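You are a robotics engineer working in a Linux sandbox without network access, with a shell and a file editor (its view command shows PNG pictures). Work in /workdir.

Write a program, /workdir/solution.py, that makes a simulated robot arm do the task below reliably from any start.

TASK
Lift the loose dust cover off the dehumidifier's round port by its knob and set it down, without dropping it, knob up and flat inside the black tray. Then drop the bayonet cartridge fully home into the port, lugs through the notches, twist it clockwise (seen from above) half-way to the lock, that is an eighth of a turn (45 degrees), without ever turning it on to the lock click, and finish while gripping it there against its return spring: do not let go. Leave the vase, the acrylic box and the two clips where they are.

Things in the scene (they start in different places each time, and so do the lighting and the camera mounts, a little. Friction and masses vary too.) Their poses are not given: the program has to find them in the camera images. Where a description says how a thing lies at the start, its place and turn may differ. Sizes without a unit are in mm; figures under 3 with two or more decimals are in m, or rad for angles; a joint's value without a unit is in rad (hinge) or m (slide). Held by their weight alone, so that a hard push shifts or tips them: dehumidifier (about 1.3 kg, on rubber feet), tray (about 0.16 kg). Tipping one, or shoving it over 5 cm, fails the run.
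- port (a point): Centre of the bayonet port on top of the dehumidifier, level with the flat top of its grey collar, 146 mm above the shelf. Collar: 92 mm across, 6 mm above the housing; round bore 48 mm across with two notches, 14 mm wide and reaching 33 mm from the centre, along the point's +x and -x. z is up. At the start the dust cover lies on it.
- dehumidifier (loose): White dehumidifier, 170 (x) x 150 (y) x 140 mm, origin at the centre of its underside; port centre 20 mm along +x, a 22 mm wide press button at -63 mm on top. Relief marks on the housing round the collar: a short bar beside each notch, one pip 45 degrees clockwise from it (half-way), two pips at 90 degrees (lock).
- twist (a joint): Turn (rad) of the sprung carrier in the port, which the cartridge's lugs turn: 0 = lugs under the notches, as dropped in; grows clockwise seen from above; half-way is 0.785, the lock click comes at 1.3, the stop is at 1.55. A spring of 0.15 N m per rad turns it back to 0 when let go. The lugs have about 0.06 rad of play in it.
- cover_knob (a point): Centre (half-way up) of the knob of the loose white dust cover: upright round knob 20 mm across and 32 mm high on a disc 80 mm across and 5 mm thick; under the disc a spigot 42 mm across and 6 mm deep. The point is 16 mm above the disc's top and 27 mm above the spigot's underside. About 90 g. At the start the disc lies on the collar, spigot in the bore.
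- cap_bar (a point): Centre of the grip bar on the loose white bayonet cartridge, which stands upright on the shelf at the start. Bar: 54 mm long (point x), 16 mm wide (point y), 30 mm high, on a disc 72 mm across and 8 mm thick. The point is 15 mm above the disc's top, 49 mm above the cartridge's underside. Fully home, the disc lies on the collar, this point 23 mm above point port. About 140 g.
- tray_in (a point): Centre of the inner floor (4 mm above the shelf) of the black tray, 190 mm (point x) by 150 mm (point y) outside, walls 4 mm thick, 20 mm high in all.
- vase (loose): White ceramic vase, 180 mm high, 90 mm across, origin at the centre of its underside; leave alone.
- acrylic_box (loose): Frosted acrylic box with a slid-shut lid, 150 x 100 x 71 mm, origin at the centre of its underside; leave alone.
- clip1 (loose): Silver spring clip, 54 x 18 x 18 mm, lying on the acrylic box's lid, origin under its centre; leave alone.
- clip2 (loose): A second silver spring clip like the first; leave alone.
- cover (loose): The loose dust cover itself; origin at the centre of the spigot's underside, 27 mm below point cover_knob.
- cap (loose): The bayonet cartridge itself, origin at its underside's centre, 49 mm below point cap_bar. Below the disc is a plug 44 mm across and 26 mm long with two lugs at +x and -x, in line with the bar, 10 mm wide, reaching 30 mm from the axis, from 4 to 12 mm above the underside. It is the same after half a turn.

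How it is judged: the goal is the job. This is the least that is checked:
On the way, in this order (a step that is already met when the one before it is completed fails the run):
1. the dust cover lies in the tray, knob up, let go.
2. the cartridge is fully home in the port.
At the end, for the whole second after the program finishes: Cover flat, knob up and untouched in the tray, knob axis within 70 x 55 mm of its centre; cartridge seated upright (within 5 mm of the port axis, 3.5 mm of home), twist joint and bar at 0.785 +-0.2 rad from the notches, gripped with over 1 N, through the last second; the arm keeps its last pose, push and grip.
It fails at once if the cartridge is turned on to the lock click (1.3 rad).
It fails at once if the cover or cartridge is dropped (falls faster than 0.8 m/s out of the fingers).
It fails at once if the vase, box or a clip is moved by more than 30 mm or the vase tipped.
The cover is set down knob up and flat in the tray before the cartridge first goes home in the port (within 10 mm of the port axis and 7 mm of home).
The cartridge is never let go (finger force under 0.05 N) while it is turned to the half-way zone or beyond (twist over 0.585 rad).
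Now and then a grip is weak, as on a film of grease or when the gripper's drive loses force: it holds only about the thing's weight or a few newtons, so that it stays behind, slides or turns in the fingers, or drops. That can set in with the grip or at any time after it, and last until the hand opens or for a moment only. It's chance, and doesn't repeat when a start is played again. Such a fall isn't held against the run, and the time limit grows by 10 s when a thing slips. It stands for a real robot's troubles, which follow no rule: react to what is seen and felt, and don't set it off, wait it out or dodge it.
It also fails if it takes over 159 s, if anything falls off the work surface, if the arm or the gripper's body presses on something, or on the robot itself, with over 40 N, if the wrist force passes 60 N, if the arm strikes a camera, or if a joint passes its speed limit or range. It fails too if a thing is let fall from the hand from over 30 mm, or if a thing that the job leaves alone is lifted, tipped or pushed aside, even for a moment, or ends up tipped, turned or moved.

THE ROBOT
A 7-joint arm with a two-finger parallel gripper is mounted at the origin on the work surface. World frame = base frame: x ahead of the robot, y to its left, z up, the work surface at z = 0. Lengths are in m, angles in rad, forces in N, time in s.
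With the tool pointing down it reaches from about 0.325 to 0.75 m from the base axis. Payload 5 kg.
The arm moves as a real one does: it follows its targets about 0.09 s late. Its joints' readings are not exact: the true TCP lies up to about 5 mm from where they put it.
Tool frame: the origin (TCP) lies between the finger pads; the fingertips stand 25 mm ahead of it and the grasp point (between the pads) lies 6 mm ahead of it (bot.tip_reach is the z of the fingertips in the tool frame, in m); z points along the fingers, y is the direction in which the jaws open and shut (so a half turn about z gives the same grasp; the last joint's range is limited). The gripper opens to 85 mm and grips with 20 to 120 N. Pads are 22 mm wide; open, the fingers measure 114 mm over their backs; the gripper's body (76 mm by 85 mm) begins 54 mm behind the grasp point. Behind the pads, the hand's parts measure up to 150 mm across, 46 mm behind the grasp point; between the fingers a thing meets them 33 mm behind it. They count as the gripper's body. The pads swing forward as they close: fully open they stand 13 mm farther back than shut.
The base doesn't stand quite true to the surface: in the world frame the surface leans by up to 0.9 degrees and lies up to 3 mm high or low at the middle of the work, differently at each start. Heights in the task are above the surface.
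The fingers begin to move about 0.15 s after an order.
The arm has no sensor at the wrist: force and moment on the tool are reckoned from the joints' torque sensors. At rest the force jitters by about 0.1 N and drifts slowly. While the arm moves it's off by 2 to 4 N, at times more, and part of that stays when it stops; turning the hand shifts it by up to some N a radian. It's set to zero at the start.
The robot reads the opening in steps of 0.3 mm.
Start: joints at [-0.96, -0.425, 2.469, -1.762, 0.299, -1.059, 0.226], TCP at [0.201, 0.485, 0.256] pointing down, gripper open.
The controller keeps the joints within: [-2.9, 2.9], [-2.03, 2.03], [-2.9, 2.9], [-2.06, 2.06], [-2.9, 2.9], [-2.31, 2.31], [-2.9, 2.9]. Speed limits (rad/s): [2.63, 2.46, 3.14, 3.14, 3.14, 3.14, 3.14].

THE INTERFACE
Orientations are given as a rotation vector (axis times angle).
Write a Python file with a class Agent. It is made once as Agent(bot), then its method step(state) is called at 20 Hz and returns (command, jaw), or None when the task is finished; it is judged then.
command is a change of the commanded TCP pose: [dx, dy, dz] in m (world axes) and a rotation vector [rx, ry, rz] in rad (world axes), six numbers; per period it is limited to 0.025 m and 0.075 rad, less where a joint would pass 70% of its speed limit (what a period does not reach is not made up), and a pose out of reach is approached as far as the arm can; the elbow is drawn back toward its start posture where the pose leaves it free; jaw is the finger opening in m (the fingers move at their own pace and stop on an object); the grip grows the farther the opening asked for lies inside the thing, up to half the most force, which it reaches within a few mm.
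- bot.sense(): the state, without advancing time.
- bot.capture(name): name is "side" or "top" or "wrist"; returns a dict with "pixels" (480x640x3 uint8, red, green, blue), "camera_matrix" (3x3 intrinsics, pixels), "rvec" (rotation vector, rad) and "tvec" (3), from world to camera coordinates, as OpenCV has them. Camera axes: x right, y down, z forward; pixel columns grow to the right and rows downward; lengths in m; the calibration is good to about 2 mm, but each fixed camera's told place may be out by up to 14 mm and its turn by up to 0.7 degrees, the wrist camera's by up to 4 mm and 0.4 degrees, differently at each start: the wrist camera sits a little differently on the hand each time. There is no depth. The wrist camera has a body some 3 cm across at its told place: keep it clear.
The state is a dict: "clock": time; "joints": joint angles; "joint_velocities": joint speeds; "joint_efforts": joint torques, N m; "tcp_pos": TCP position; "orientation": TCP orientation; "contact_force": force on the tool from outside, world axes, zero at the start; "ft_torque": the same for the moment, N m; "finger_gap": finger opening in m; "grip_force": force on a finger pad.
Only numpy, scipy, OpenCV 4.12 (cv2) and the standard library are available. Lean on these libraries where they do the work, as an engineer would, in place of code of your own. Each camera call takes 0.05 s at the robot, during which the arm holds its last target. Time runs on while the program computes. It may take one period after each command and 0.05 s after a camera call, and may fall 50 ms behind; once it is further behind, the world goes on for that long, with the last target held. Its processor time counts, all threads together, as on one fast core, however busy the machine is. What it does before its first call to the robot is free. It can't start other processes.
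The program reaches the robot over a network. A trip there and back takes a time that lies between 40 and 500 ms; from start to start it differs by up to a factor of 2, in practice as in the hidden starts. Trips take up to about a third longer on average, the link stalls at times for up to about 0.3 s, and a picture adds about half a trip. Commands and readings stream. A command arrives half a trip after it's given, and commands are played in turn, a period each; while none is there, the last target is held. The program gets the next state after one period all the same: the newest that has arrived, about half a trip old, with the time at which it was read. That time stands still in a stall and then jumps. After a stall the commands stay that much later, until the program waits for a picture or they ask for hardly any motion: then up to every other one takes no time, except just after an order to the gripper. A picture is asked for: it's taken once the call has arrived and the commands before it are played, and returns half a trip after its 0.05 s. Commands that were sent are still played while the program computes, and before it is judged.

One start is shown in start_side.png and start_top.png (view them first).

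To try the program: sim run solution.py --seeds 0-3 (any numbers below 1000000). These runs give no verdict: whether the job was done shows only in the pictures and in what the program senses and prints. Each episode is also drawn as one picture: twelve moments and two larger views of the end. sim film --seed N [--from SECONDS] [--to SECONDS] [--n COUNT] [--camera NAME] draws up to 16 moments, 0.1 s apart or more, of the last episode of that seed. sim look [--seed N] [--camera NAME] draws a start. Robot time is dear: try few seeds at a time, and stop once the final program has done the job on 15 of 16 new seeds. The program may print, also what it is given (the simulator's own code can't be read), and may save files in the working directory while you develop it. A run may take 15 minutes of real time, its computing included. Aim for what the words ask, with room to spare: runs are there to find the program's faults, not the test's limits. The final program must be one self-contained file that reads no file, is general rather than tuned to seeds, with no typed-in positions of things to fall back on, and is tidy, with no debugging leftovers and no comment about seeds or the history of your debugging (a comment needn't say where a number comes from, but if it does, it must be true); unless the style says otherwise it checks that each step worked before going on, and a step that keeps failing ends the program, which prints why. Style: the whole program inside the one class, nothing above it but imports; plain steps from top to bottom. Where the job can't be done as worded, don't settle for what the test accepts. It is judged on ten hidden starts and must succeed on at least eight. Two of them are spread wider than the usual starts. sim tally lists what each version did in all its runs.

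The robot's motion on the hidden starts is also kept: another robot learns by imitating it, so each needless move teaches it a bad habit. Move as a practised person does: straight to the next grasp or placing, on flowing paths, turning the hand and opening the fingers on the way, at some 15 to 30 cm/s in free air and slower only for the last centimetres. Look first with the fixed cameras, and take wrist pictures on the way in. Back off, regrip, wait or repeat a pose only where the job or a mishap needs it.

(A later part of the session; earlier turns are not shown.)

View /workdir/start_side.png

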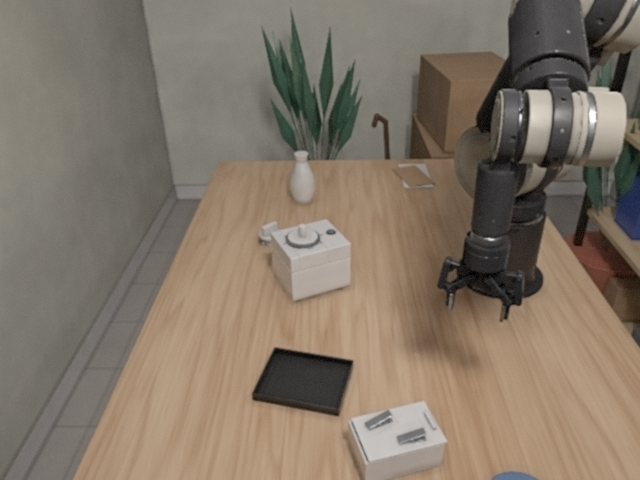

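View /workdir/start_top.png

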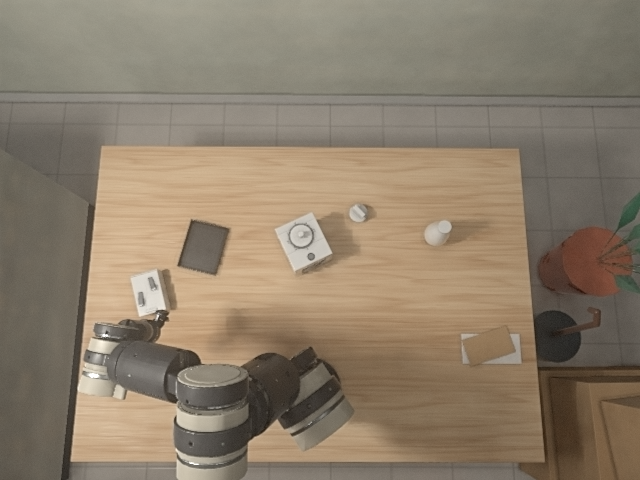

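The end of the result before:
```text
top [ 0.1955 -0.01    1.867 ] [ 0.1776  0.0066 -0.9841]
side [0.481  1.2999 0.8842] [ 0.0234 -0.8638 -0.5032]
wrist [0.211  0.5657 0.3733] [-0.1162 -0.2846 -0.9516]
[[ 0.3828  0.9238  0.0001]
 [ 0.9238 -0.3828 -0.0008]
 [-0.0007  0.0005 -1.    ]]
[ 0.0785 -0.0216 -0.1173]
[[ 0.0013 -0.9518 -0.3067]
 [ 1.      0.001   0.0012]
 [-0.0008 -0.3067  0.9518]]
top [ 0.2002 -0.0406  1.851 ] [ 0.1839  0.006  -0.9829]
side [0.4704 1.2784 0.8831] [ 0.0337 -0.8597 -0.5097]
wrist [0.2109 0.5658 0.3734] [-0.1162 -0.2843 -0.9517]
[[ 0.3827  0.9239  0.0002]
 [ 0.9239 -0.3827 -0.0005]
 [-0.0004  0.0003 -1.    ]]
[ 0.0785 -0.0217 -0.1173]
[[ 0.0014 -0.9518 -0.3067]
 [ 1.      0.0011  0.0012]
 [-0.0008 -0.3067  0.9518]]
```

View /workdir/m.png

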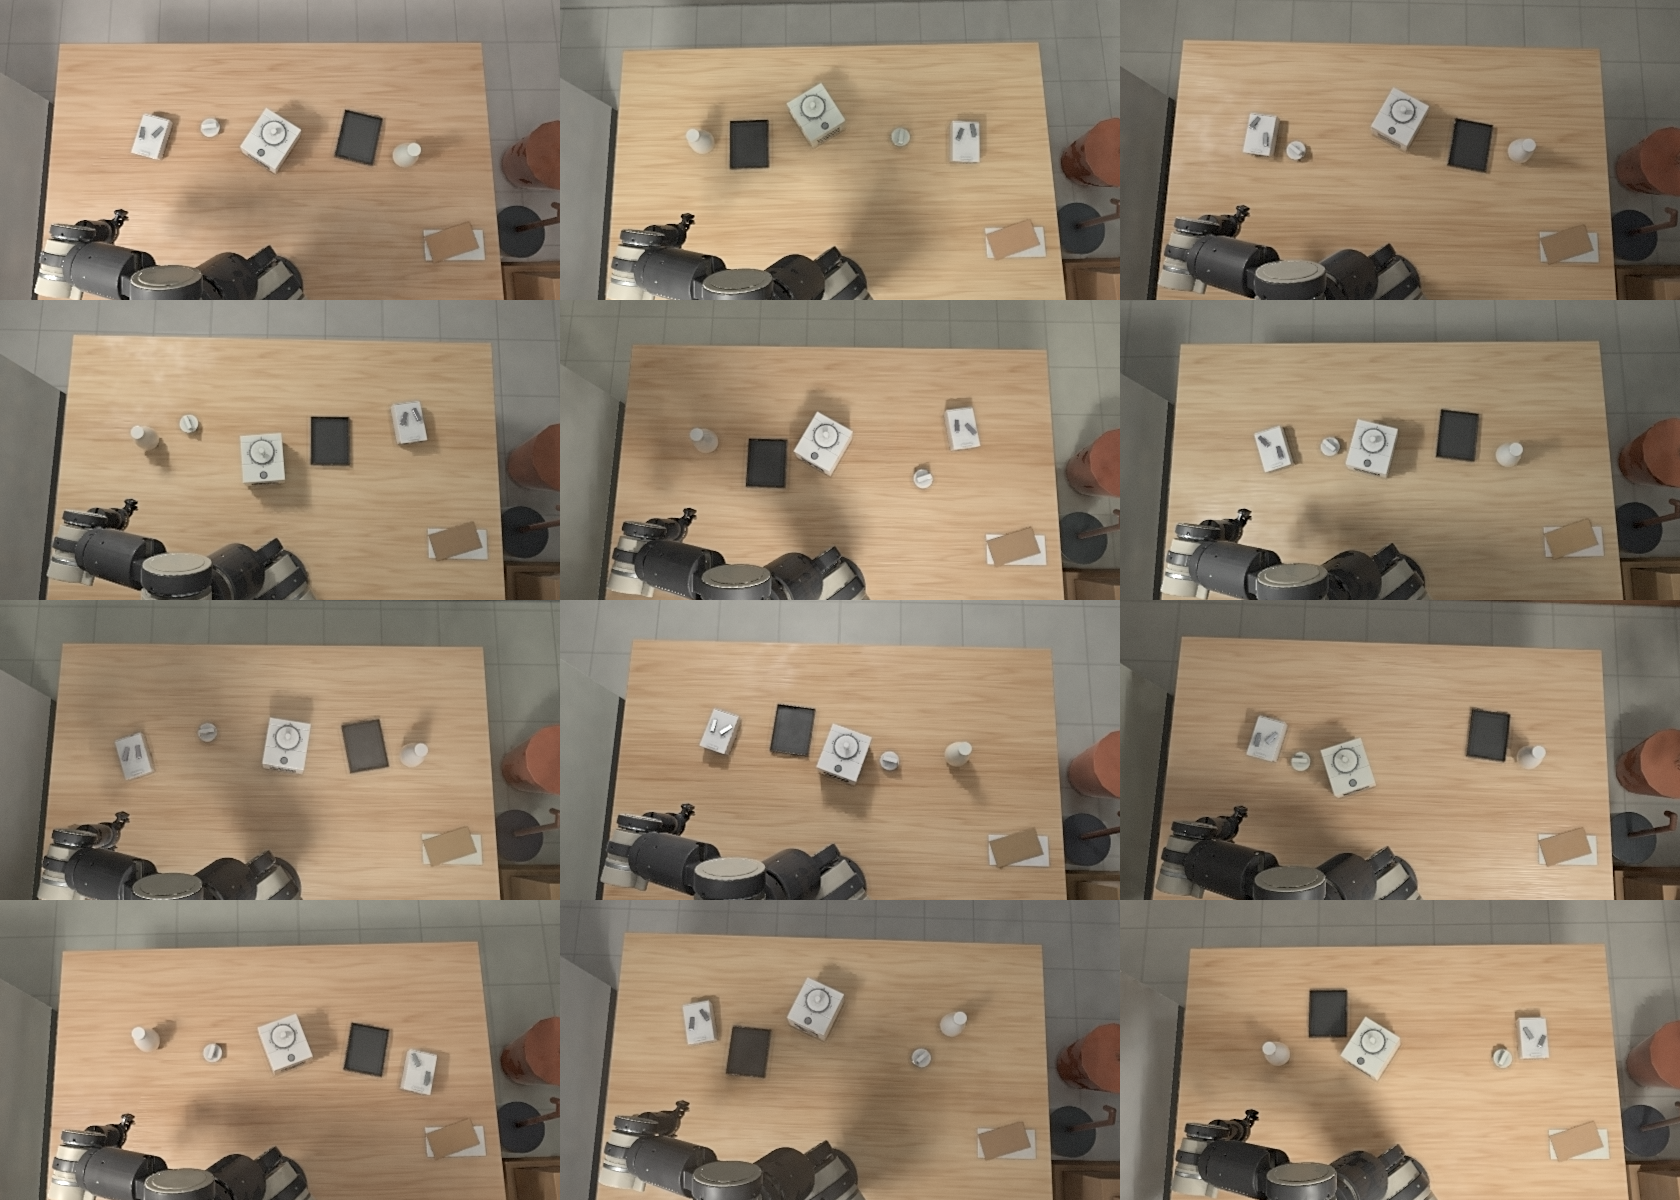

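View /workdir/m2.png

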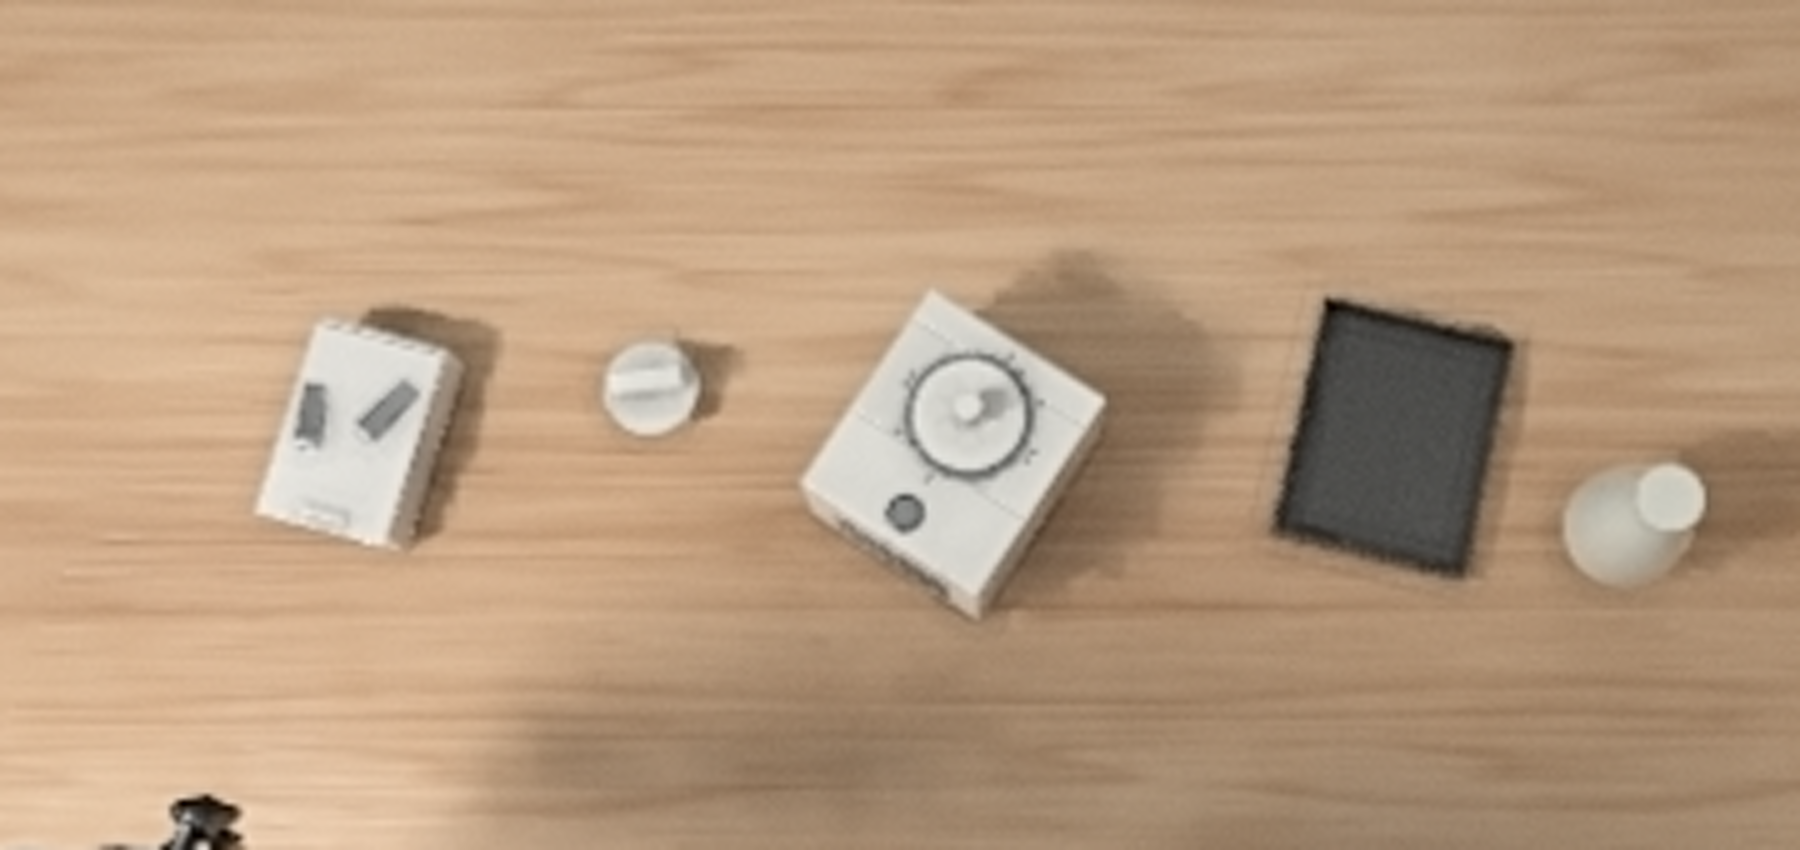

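```bash
cd /workdir; for s in $(seq 12 47); do sim look --seed $s --camera top >/dev/null; done; python3 -c "
import cv2,numpy as np,pickle,glob
I=[cv2.imread(f'pics/look_{i}.png')[100:400,40:600] for i in range(20,56)]
cv2.imwrite('m3.png',np.vstack([np.hstack([j[50:230,40:480] for j in I[i:i+4]]) for i in range(0,36,4)]))
I=[cv2.imread(f'pics/look_{i}.png')[100:400,40:600].astype(float) for i in range(8,20)]
I=[np.clip((i[...,2]-i[...,0])/(i.sum(2)+1)*1200+30,0,255).astype('uint8') for i in I]
cv2.imwrite('m.png',np.vstack([np.hstack(I[i:i+3]) for i in range(0,12,3)]))
W=[pickle.load(open(f,'rb'))['wrist']['pixels'][300:,:,::-1] for f in sorted(glob.glob('data/p_*'))]
cv2.imwrite('m2.png',cv2.resize((255*(np.vstack(W)/255)**.6).astype('uint8'),None,fx=3,fy=3,interpolation=cv2.INTER_CUBIC))
"
```

View /workdir/m.png

View /workdir/m2.png

View /workdir/m3.png

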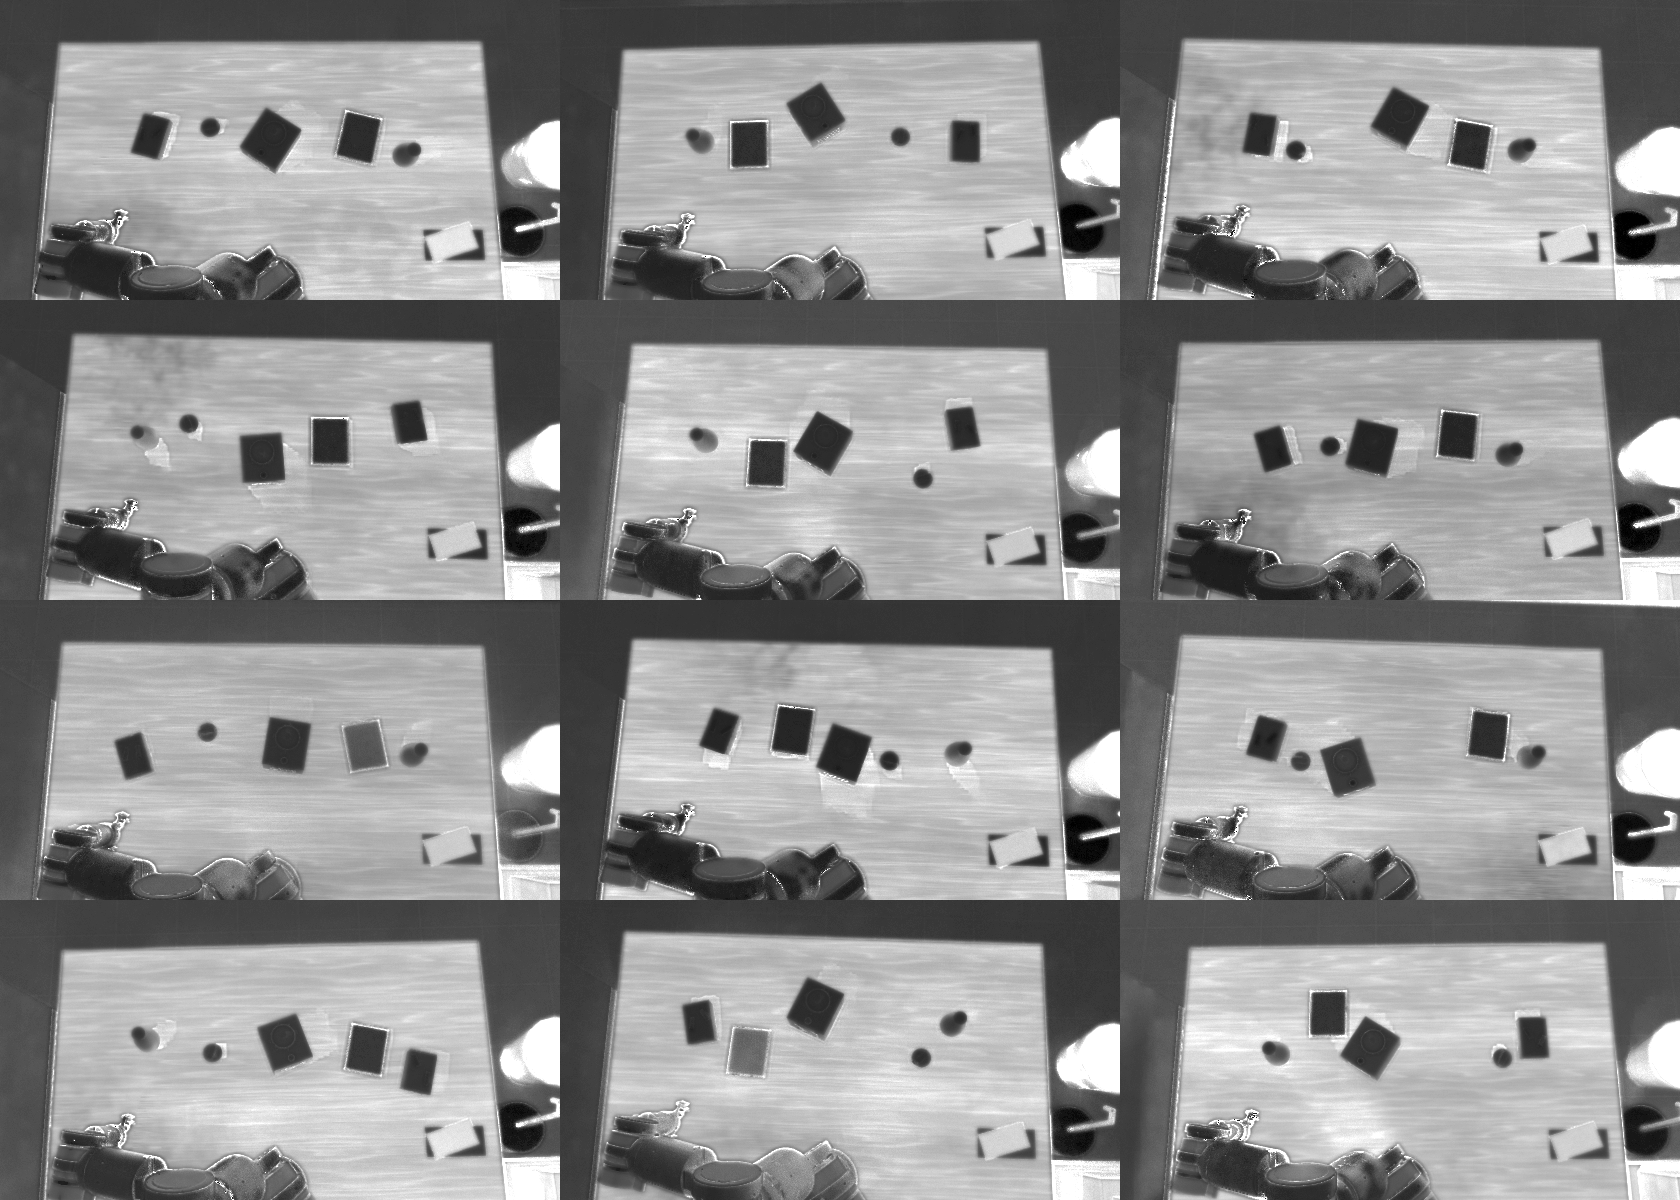

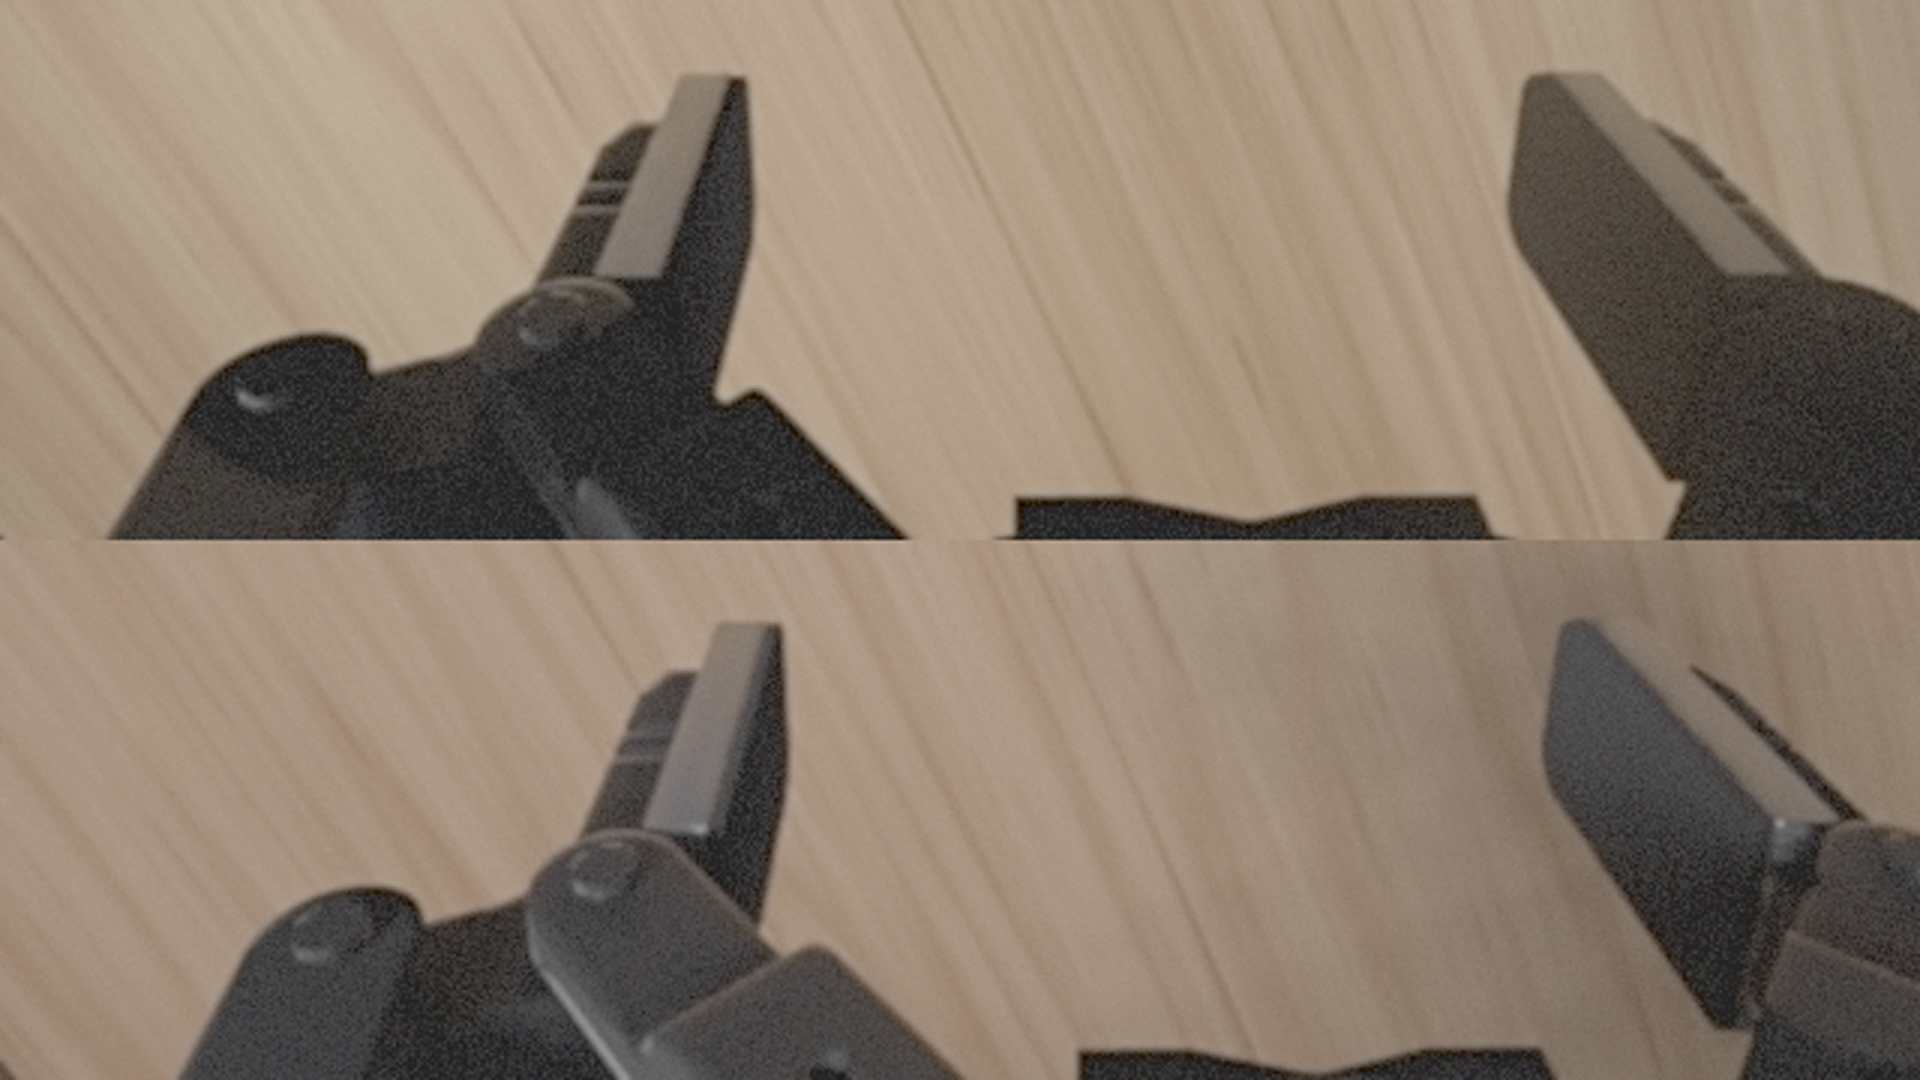

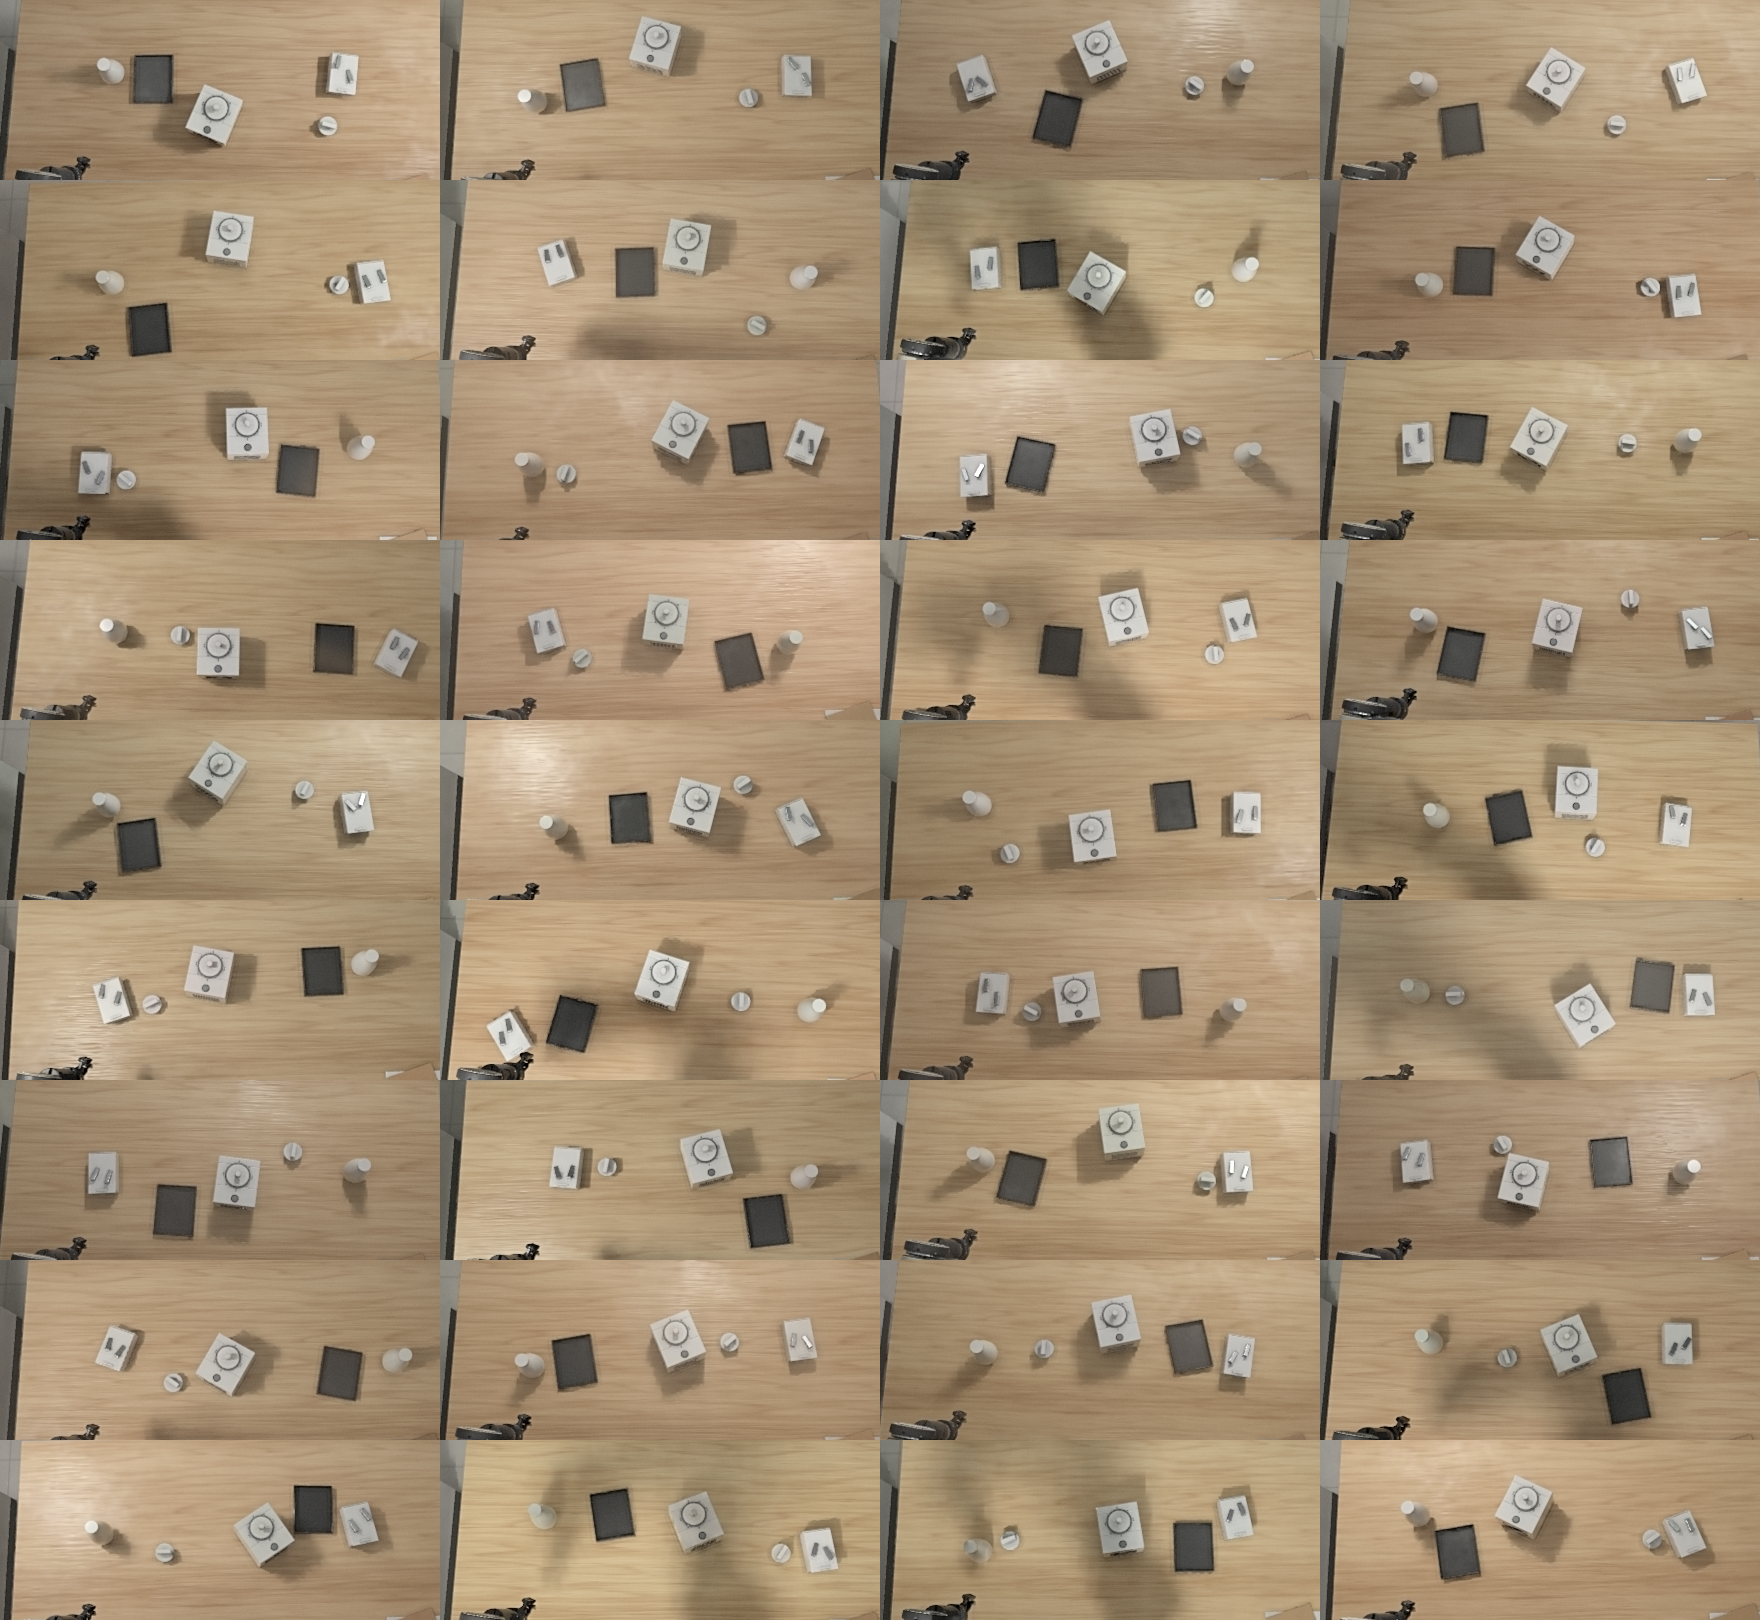

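```bash
cd /workdir; cat > base.py <<'E'
import cv2
import numpy as np
from scipy.ndimage import map_coordinates
from scipy.optimize import least_squares
from scipy.spatial.transform import Rotation


class Agent:
    DT = 0.05
    PORT_Z = 0.146
    CELL = 0.003
    AREA = (0.22, 0.88, -0.72, 0.72)

    def __init__(self, bot):
        self.bot = bot
        self.steps = self.job()

    def step(self, state):
        self.state = state
        return next(self.steps, None)

    @staticmethod
    def turned(points, yaw):
        return Rotation.from_euler("z", yaw).apply(points)

    @staticmethod
    def wrap(angle, period=2 * np.pi):
        return (angle + period / 2) % period - period / 2

    def view_of(self, shot):
        rot = Rotation.from_rotvec(np.ravel(shot["rvec"])).as_matrix()
        rgb = shot["pixels"].astype(np.float32)
        return {"rgb": rgb, "K": np.asarray(shot["camera_matrix"]), "R": rot, "eye": -rot.T @ np.ravel(shot["tvec"])}

    @staticmethod
    def project(view, points):
        p = (np.asarray(points) - view["eye"]) @ view["R"].T @ view["K"].T
        return p[..., :2] / p[..., 2:]

    def plan_view(self, view, image, z, area, cell):
        x0, x1, y0, y1 = area
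        to_world = np.array([[0, cell, x0], [cell, 0, y0], [0, 0, z]]) - np.outer(view["eye"], [0, 0, 1])
        size = (round((y1 - y0) / cell), round((x1 - x0) / cell))
        return cv2.warpPerspective(image, view["K"] @ view["R"] @ to_world, size, flags=cv2.INTER_LINEAR | cv2.WARP_INVERSE_MAP)

    def best_match(self, view, image, z, outside, yaws=(0.0,), rim=0.015):
        plan = self.plan_view(view, image, z, self.AREA, self.CELL)
        grid = np.mgrid[-48:49, -48:49] * self.CELL
        best = (-np.inf,)
        for yaw in yaws:
            c, s = np.cos(yaw), np.sin(yaw)
            d = outside(c * grid[0] + s * grid[1], c * grid[1] - s * grid[0])
            inner, outer = d < 0, (d > self.CELL) & (d < self.CELL + rim)
            score = cv2.filter2D(plan, -1, np.float32(inner / inner.sum() - outer / outer.sum()), borderType=cv2.BORDER_CONSTANT)
            _, top, _, (col, row) = cv2.minMaxLoc(score)
            if top > best[0]:
                best = (top, np.array([self.AREA[0] + row * self.CELL, self.AREA[2] + col * self.CELL, z]), yaw)
        return best

    def blank(self, view, images, centre, yaw, half, heights):
        corners = [[x * half[0], y * half[1], z] for x in (-1, 1) for y in (-1, 1) for z in heights]
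        hull = cv2.convexHull(np.int32(np.round(self.project(view, self.turned(corners, yaw) + [*centre[:2], 0]))))
        for image in images:
            cv2.fillConvexPoly(image, hull, 0)

    def colours(self, view):
        rgb = cv2.GaussianBlur(view["rgb"], (0, 0), 0.7)
        grey = rgb.mean(2)
        warmth = (rgb[..., 0] - rgb[..., 2]) / (grey + 1)
        return grey, warmth

    def survey(self, view):
        grey, warmth = self.colours(view)
        wood_grey, wood_warmth = (np.median(self.plan_view(view, a, 0, self.AREA, 0.01)) for a in (grey, warmth))
        plain = np.clip((0.8 - warmth / wood_warmth) / 0.4, 0, 1)
        white = plain * np.clip((grey / wood_grey - 0.55) / 0.25, 0, 1)
        black = np.clip((0.85 - (view["rgb"][..., 0]) / np.median(self.plan_view(view, view["rgb"][..., 0].copy(), 0, self.AREA, 0.01))) / 0.25, 0, 1) * np.clip((1.0 - warmth / wood_warmth) / 0.3, 0, 1)
        kernel = np.ones((9, 9), np.uint8)
        marks = cv2.morphologyEx(grey, cv2.MORPH_BLACKHAT, kernel) / wood_grey * cv2.morphologyEx(white, cv2.MORPH_CLOSE, kernel)
        s0, port, _ = self.best_match(view, marks, self.PORT_Z, lambda x, y: abs(np.hypot(x, y) - 0.043) - 0.004, rim=0.008)
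        yaws = np.radians(np.arange(360))
        spot = np.array([[x - 0.083, y, -0.004] for x in (-0.006, 0, 0.006) for y in (-0.006, 0, 0.006)])
        px = self.project(view, np.array([self.turned(spot, a) for a in yaws]) + port)
        yaw = self.wrap(yaws[np.argmax(map_coordinates(marks, [px[..., 1], px[..., 0]], order=1).mean(1))])
        self.blank(view, (white, black), port - self.turned([0.02, 0, 0], yaw), yaw, (0.089, 0.079), (0, 0.14))
        half_turn = np.radians(np.arange(-90, 90, 10))
        s1, tray, tray_yaw = self.best_match(view, black, 0.015, lambda x, y: np.maximum(abs(x) - 0.095, abs(y) - 0.075), half_turn)
        self.blank(view, (white,), tray, tray_yaw, (0.095, 0.075), (0, 0.02))
        s2, box, box_yaw = self.best_match(view, white, 0.05, lambda x, y: np.maximum(abs(x) - 0.075, abs(y) - 0.052), half_turn)
        self.blank(view, (white,), box, box_yaw, (0.08, 0.055), (0, 0.071))
        s3, cap, _ = self.best_match(view, white, 0.034, lambda x, y: np.hypot(x, y) - 0.036, rim=0.009)
        self.blank(view, (white,), cap, 0, (0.04, 0.04), (0.034,))
        s4, vase, _ = self.best_match(view, white, 0.09, lambda x, y: np.hypot(x, y) - 0.048)
        return dict(port=port, yaw=yaw, tray=tray, tray_yaw=tray_yaw, box=box, box_yaw=box_yaw, cap=cap, vase=vase, s=np.round([s0, s1, s2, s3, s4], 2))
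E
cat > t_top.py <<'E'
import cv2,numpy as np,pickle,glob,time
from base import Agent
a=Agent.__new__(Agent)
d=pickle.load(open(sorted(glob.glob('data/p_*'))[0],'rb'))['top']
out=[]
for i in range(8,56):
    im=cv2.imread(f'pics/look_{i}.png'); d['pixels']=im[...,::-1]
    v=a.view_of(d); t=time.time(); r=a.survey(v); t=time.time()-t
    q=a.turned(r['cap']-r['port'],-r['yaw'])+[.02,0,0]
    dw=np.hypot(*np.maximum(abs(q[:2])-[.085,.075],0))
    print(i-8,r['s'],'%.2f'%t,'yaw %.0f wall %.3f vase %.3f tray-vase %.3f'%(np.degrees(r['yaw']),dw,np.linalg.norm((r['cap']-r['vase'])[:2]),np.linalg.norm((r['tray']-r['vase'])[:2])),r['port'][:2].round(2),r['cap'][:2].round(2))
    for k,c in dict(port=(0,0,255),tray=(0,255,0),box=(255,0,0),cap=(255,0,255),vase=(0,255,255)).items():
        cv2.circle(im,tuple(np.int32(a.project(v,r[k]))),3,c,-1)
    cv2.line(im,tuple(np.int32(a.project(v,r['port']))),tuple(np.int32(a.project(v,r['port']+a.turned([.1,0,0],r['yaw'])))),(0,0,255))
    out.append(im[160:330,110:510])
cv2.imwrite('m.png',np.vstack([np.hstack(out[i:i+4]) for i in range(0,48,4)]))
E
python3 t_top.py
```

View /workdir/m.png

```text
0 [0.28 0.89 0.79 0.92 0.74] 0.46 yaw -35 wall 0.158 vase 0.749 tray-vase 0.180 [0.54 0.02] [0.59 0.27]
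1 [0.26 0.88 0.83 0.93 0.72] 0.46 yaw 32 wall 0.213 vase 0.759 tray-vase 0.177 [0.64 0.09] [ 0.54 -0.23]
2 [0.32 0.84 0.81 0.92 0.74] 0.50 yaw -29 wall 0.304 vase 0.852 tray-vase 0.183 [ 0.62 -0.02] [0.5 0.4]
3 [0.27 0.9  0.81 0.94 0.43] 0.53 yaw 4 wall 0.220 vase 0.173 tray-vase 0.709 [0.47 0.06] [0.61 0.35]
4 [0.32 0.84 0.87 0.93 0.55] 0.51 yaw -32 wall 0.310 vase 0.838 tray-vase 0.252 [0.53 0.05] [ 0.38 -0.31]
5 [0.3  0.88 0.85 0.94 0.77] 0.49 yaw -15 wall 0.093 vase 0.674 tray-vase 0.196 [0.52 0.09] [0.52 0.27]
6 [0.27 0.88 0.88 0.9  0.71] 0.54 yaw -11 wall 0.235 vase 0.782 tray-vase 0.175 [ 0.52 -0.03] [0.57 0.28]
7 [0.31 0.94 0.87 0.92 0.66] 0.48 yaw -21 wall 0.092 vase 0.253 tray-vase 0.630 [ 0.49 -0.02] [ 0.45 -0.19]
8 [0.26 0.88 0.74 0.9  0.7 ] 0.50 yaw 16 wall 0.099 vase 0.870 tray-vase 0.171 [0.44 0.19] [0.46 0.38]
9 [0.27 0.87 0.84 0.9  0.66] 0.64 yaw 20 wall 0.194 vase 0.255 tray-vase 0.845 [ 0.53 -0.02] [0.49 0.26]
10 [0.3  0.85 0.82 0.92 0.75] 0.51 yaw -26 wall 0.361 vase 0.165 tray-vase 0.781 [0.66 0.08] [ 0.46 -0.31]
11 [0.29 0.86 0.88 0.91 0.7 ] 0.54 yaw -35 wall 0.393 vase 0.856 tray-vase 0.251 [0.51 0.09] [ 0.46 -0.39]
12 [0.33 0.87 0.9  0.94 0.7 ] 0.59 yaw -24 wall 0.334 vase 0.843 tray-vase 0.146 [0.45 0.08] [ 0.39 -0.33]
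13 [0.28 0.85 0.86 0.94 0.59] 0.53 yaw -17 wall 0.314 vase 0.822 tray-vase 0.190 [0.72 0.08] [ 0.5  -0.26]
14 [0.31 0.87 0.82 0.86 0.63] 0.55 yaw 21 wall 0.268 vase 0.179 tray-vase 0.716 [0.69 0.08] [ 0.55 -0.29]
15 [0.28 0.88 0.87 0.93 0.61] 0.50 yaw -34 wall 0.206 vase 0.746 tray-vase 0.225 [0.58 0.  ] [ 0.4  -0.22]
16 [0.3  0.88 0.84 0.89 0.7 ] 0.54 yaw -10 wall 0.364 vase 0.861 tray-vase 0.225 [0.67 0.03] [ 0.47 -0.38]
17 [0.24 0.92 0.85 0.94 0.75] 0.47 yaw -12 wall 0.281 vase 0.246 tray-vase 0.631 [ 0.63 -0.04] [ 0.32 -0.29]
18 [0.24 0.86 0.8  0.92 0.78] 0.45 yaw -32 wall 0.305 vase 0.178 tray-vase 0.781 [0.5  0.07] [ 0.42 -0.32]
19 [0.33 0.87 0.85 0.91 0.72] 0.44 yaw -32 wall 0.338 vase 0.828 tray-vase 0.163 [0.63 0.04] [ 0.46 -0.34]
20 [0.32 0.9  0.72 0.9  0.72] 0.43 yaw 0 wall 0.394 vase 0.896 tray-vase 0.248 [ 0.61 -0.03] [0.43 0.43]
21 [0.25 0.87 0.88 0.9  0.52] 0.45 yaw -28 wall 0.350 vase 0.139 tray-vase 0.835 [ 0.61 -0.02] [0.45 0.43]
22 [0.3  0.9  0.85 0.93 0.64] 0.41 yaw 9 wall 0.076 vase 0.213 tray-vase 0.825 [ 0.59 -0.13] [ 0.59 -0.28]
23 [0.3  0.88 0.8  0.83 0.64] 0.50 yaw -28 wall 0.235 vase 0.222 tray-vase 0.850 [0.59 0.06] [ 0.56 -0.26]
24 [0.29 0.81 0.88 0.91 0.57] 0.54 yaw 0 wall 0.078 vase 0.250 tray-vase 0.847 [0.46 0.08] [0.52 0.23]
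25 [0.23 0.84 0.88 0.92 0.39] 0.52 yaw -9 wall 0.242 vase 0.787 tray-vase 0.203 [0.58 0.05] [0.44 0.37]
26 [0.28 0.8  0.86 0.92 0.69] 0.45 yaw 12 wall 0.264 vase 0.843 tray-vase 0.278 [ 0.6  -0.01] [ 0.43 -0.36]
27 [0.28 0.91 0.88 0.91 0.68] 0.51 yaw -15 wall 0.196 vase 0.789 tray-vase 0.187 [0.55 0.  ] [ 0.66 -0.28]
28 [0.29 0.89 0.87 0.88 0.63] 0.45 yaw -35 wall 0.236 vase 0.754 tray-vase 0.185 [0.69 0.06] [ 0.61 -0.25]
29 [0.29 0.89 0.81 0.92 0.5 ] 0.48 yaw -15 wall 0.102 vase 0.744 tray-vase 0.290 [ 0.56 -0.06] [ 0.63 -0.25]
30 [0.27 0.88 0.82 0.94 0.67] 0.52 yaw 7 wall 0.246 vase 0.217 tray-vase 0.741 [0.45 0.1 ] [0.38 0.42]
31 [0.3  0.9  0.9  0.93 0.75] 0.47 yaw -6 wall 0.110 vase 0.611 tray-vase 0.264 [ 0.61 -0.07] [ 0.39 -0.14]
32 [0.25 0.88 0.76 0.9  0.71] 0.46 yaw -12 wall 0.143 vase 0.822 tray-vase 0.148 [0.61 0.1 ] [0.49 0.34]
33 [0.28 0.85 0.77 0.94 0.76] 0.46 yaw -20 wall 0.228 vase 0.255 tray-vase 0.900 [0.58 0.05] [ 0.49 -0.23]
34 [0.27 0.88 0.82 0.87 0.43] 0.48 yaw 7 wall 0.108 vase 0.762 tray-vase 0.278 [0.52 0.16] [0.46 0.34]
35 [0.24 0.92 0.79 0.91 0.44] 0.50 yaw 29 wall 0.391 vase 0.146 tray-vase 0.906 [ 0.44 -0.08] [0.53 0.4 ]
36 [0.3  0.89 0.83 0.89 0.65] 0.47 yaw -9 wall 0.140 vase 0.250 tray-vase 0.707 [0.5  0.01] [ 0.6  -0.21]
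37 [0.31 0.88 0.78 0.92 0.71] 0.51 yaw 14 wall 0.296 vase 0.746 tray-vase 0.213 [ 0.59 -0.1 ] [0.56 0.28]
38 [0.27 0.86 0.87 0.85 0.56] 0.47 yaw 6 wall 0.262 vase 0.861 tray-vase 0.164 [ 0.69 -0.01] [ 0.49 -0.33]
39 [0.33 0.72 0.84 0.93 0.55] 0.52 yaw -13 wall 0.068 vase 0.709 tray-vase 0.288 [0.5  0.13] [0.64 0.22]
40 [0.29 0.84 0.88 0.9  0.64] 0.50 yaw -30 wall 0.100 vase 0.839 tray-vase 0.202 [0.49 0.04] [0.42 0.26]
41 [0.25 0.89 0.89 0.88 0.65] 0.54 yaw 21 wall 0.113 vase 0.757 tray-vase 0.153 [0.58 0.01] [ 0.57 -0.19]
42 [0.28 0.89 0.91 0.91 0.61] 0.48 yaw 9 wall 0.213 vase 0.222 tray-vase 0.780 [0.65 0.01] [0.55 0.29]
43 [0.25 0.82 0.74 0.93 0.71] 0.46 yaw 21 wall 0.156 vase 0.301 tray-vase 0.775 [ 0.56 -0.03] [0.51 0.2 ]
44 [0.28 0.85 0.84 0.91 0.34] 0.54 yaw 32 wall 0.283 vase 0.294 tray-vase 0.857 [ 0.52 -0.08] [0.46 0.29]
45 [0.24 0.87 0.76 0.93 0.67] 0.54 yaw 19 wall 0.233 vase 0.919 tray-vase 0.261 [ 0.57 -0.05] [ 0.44 -0.38]
46 [0.28 0.93 0.8  0.91 0.54] 0.62 yaw 7 wall 0.347 vase 0.115 tray-vase 0.813 [0.55 0.  ] [0.5  0.42]
47 [0.27 0.9  0.81 0.92 0.6 ] 0.54 yaw -26 wall 0.409 vase 0.911 tray-vase 0.214 [0.63 0.12] [ 0.5  -0.35]
```

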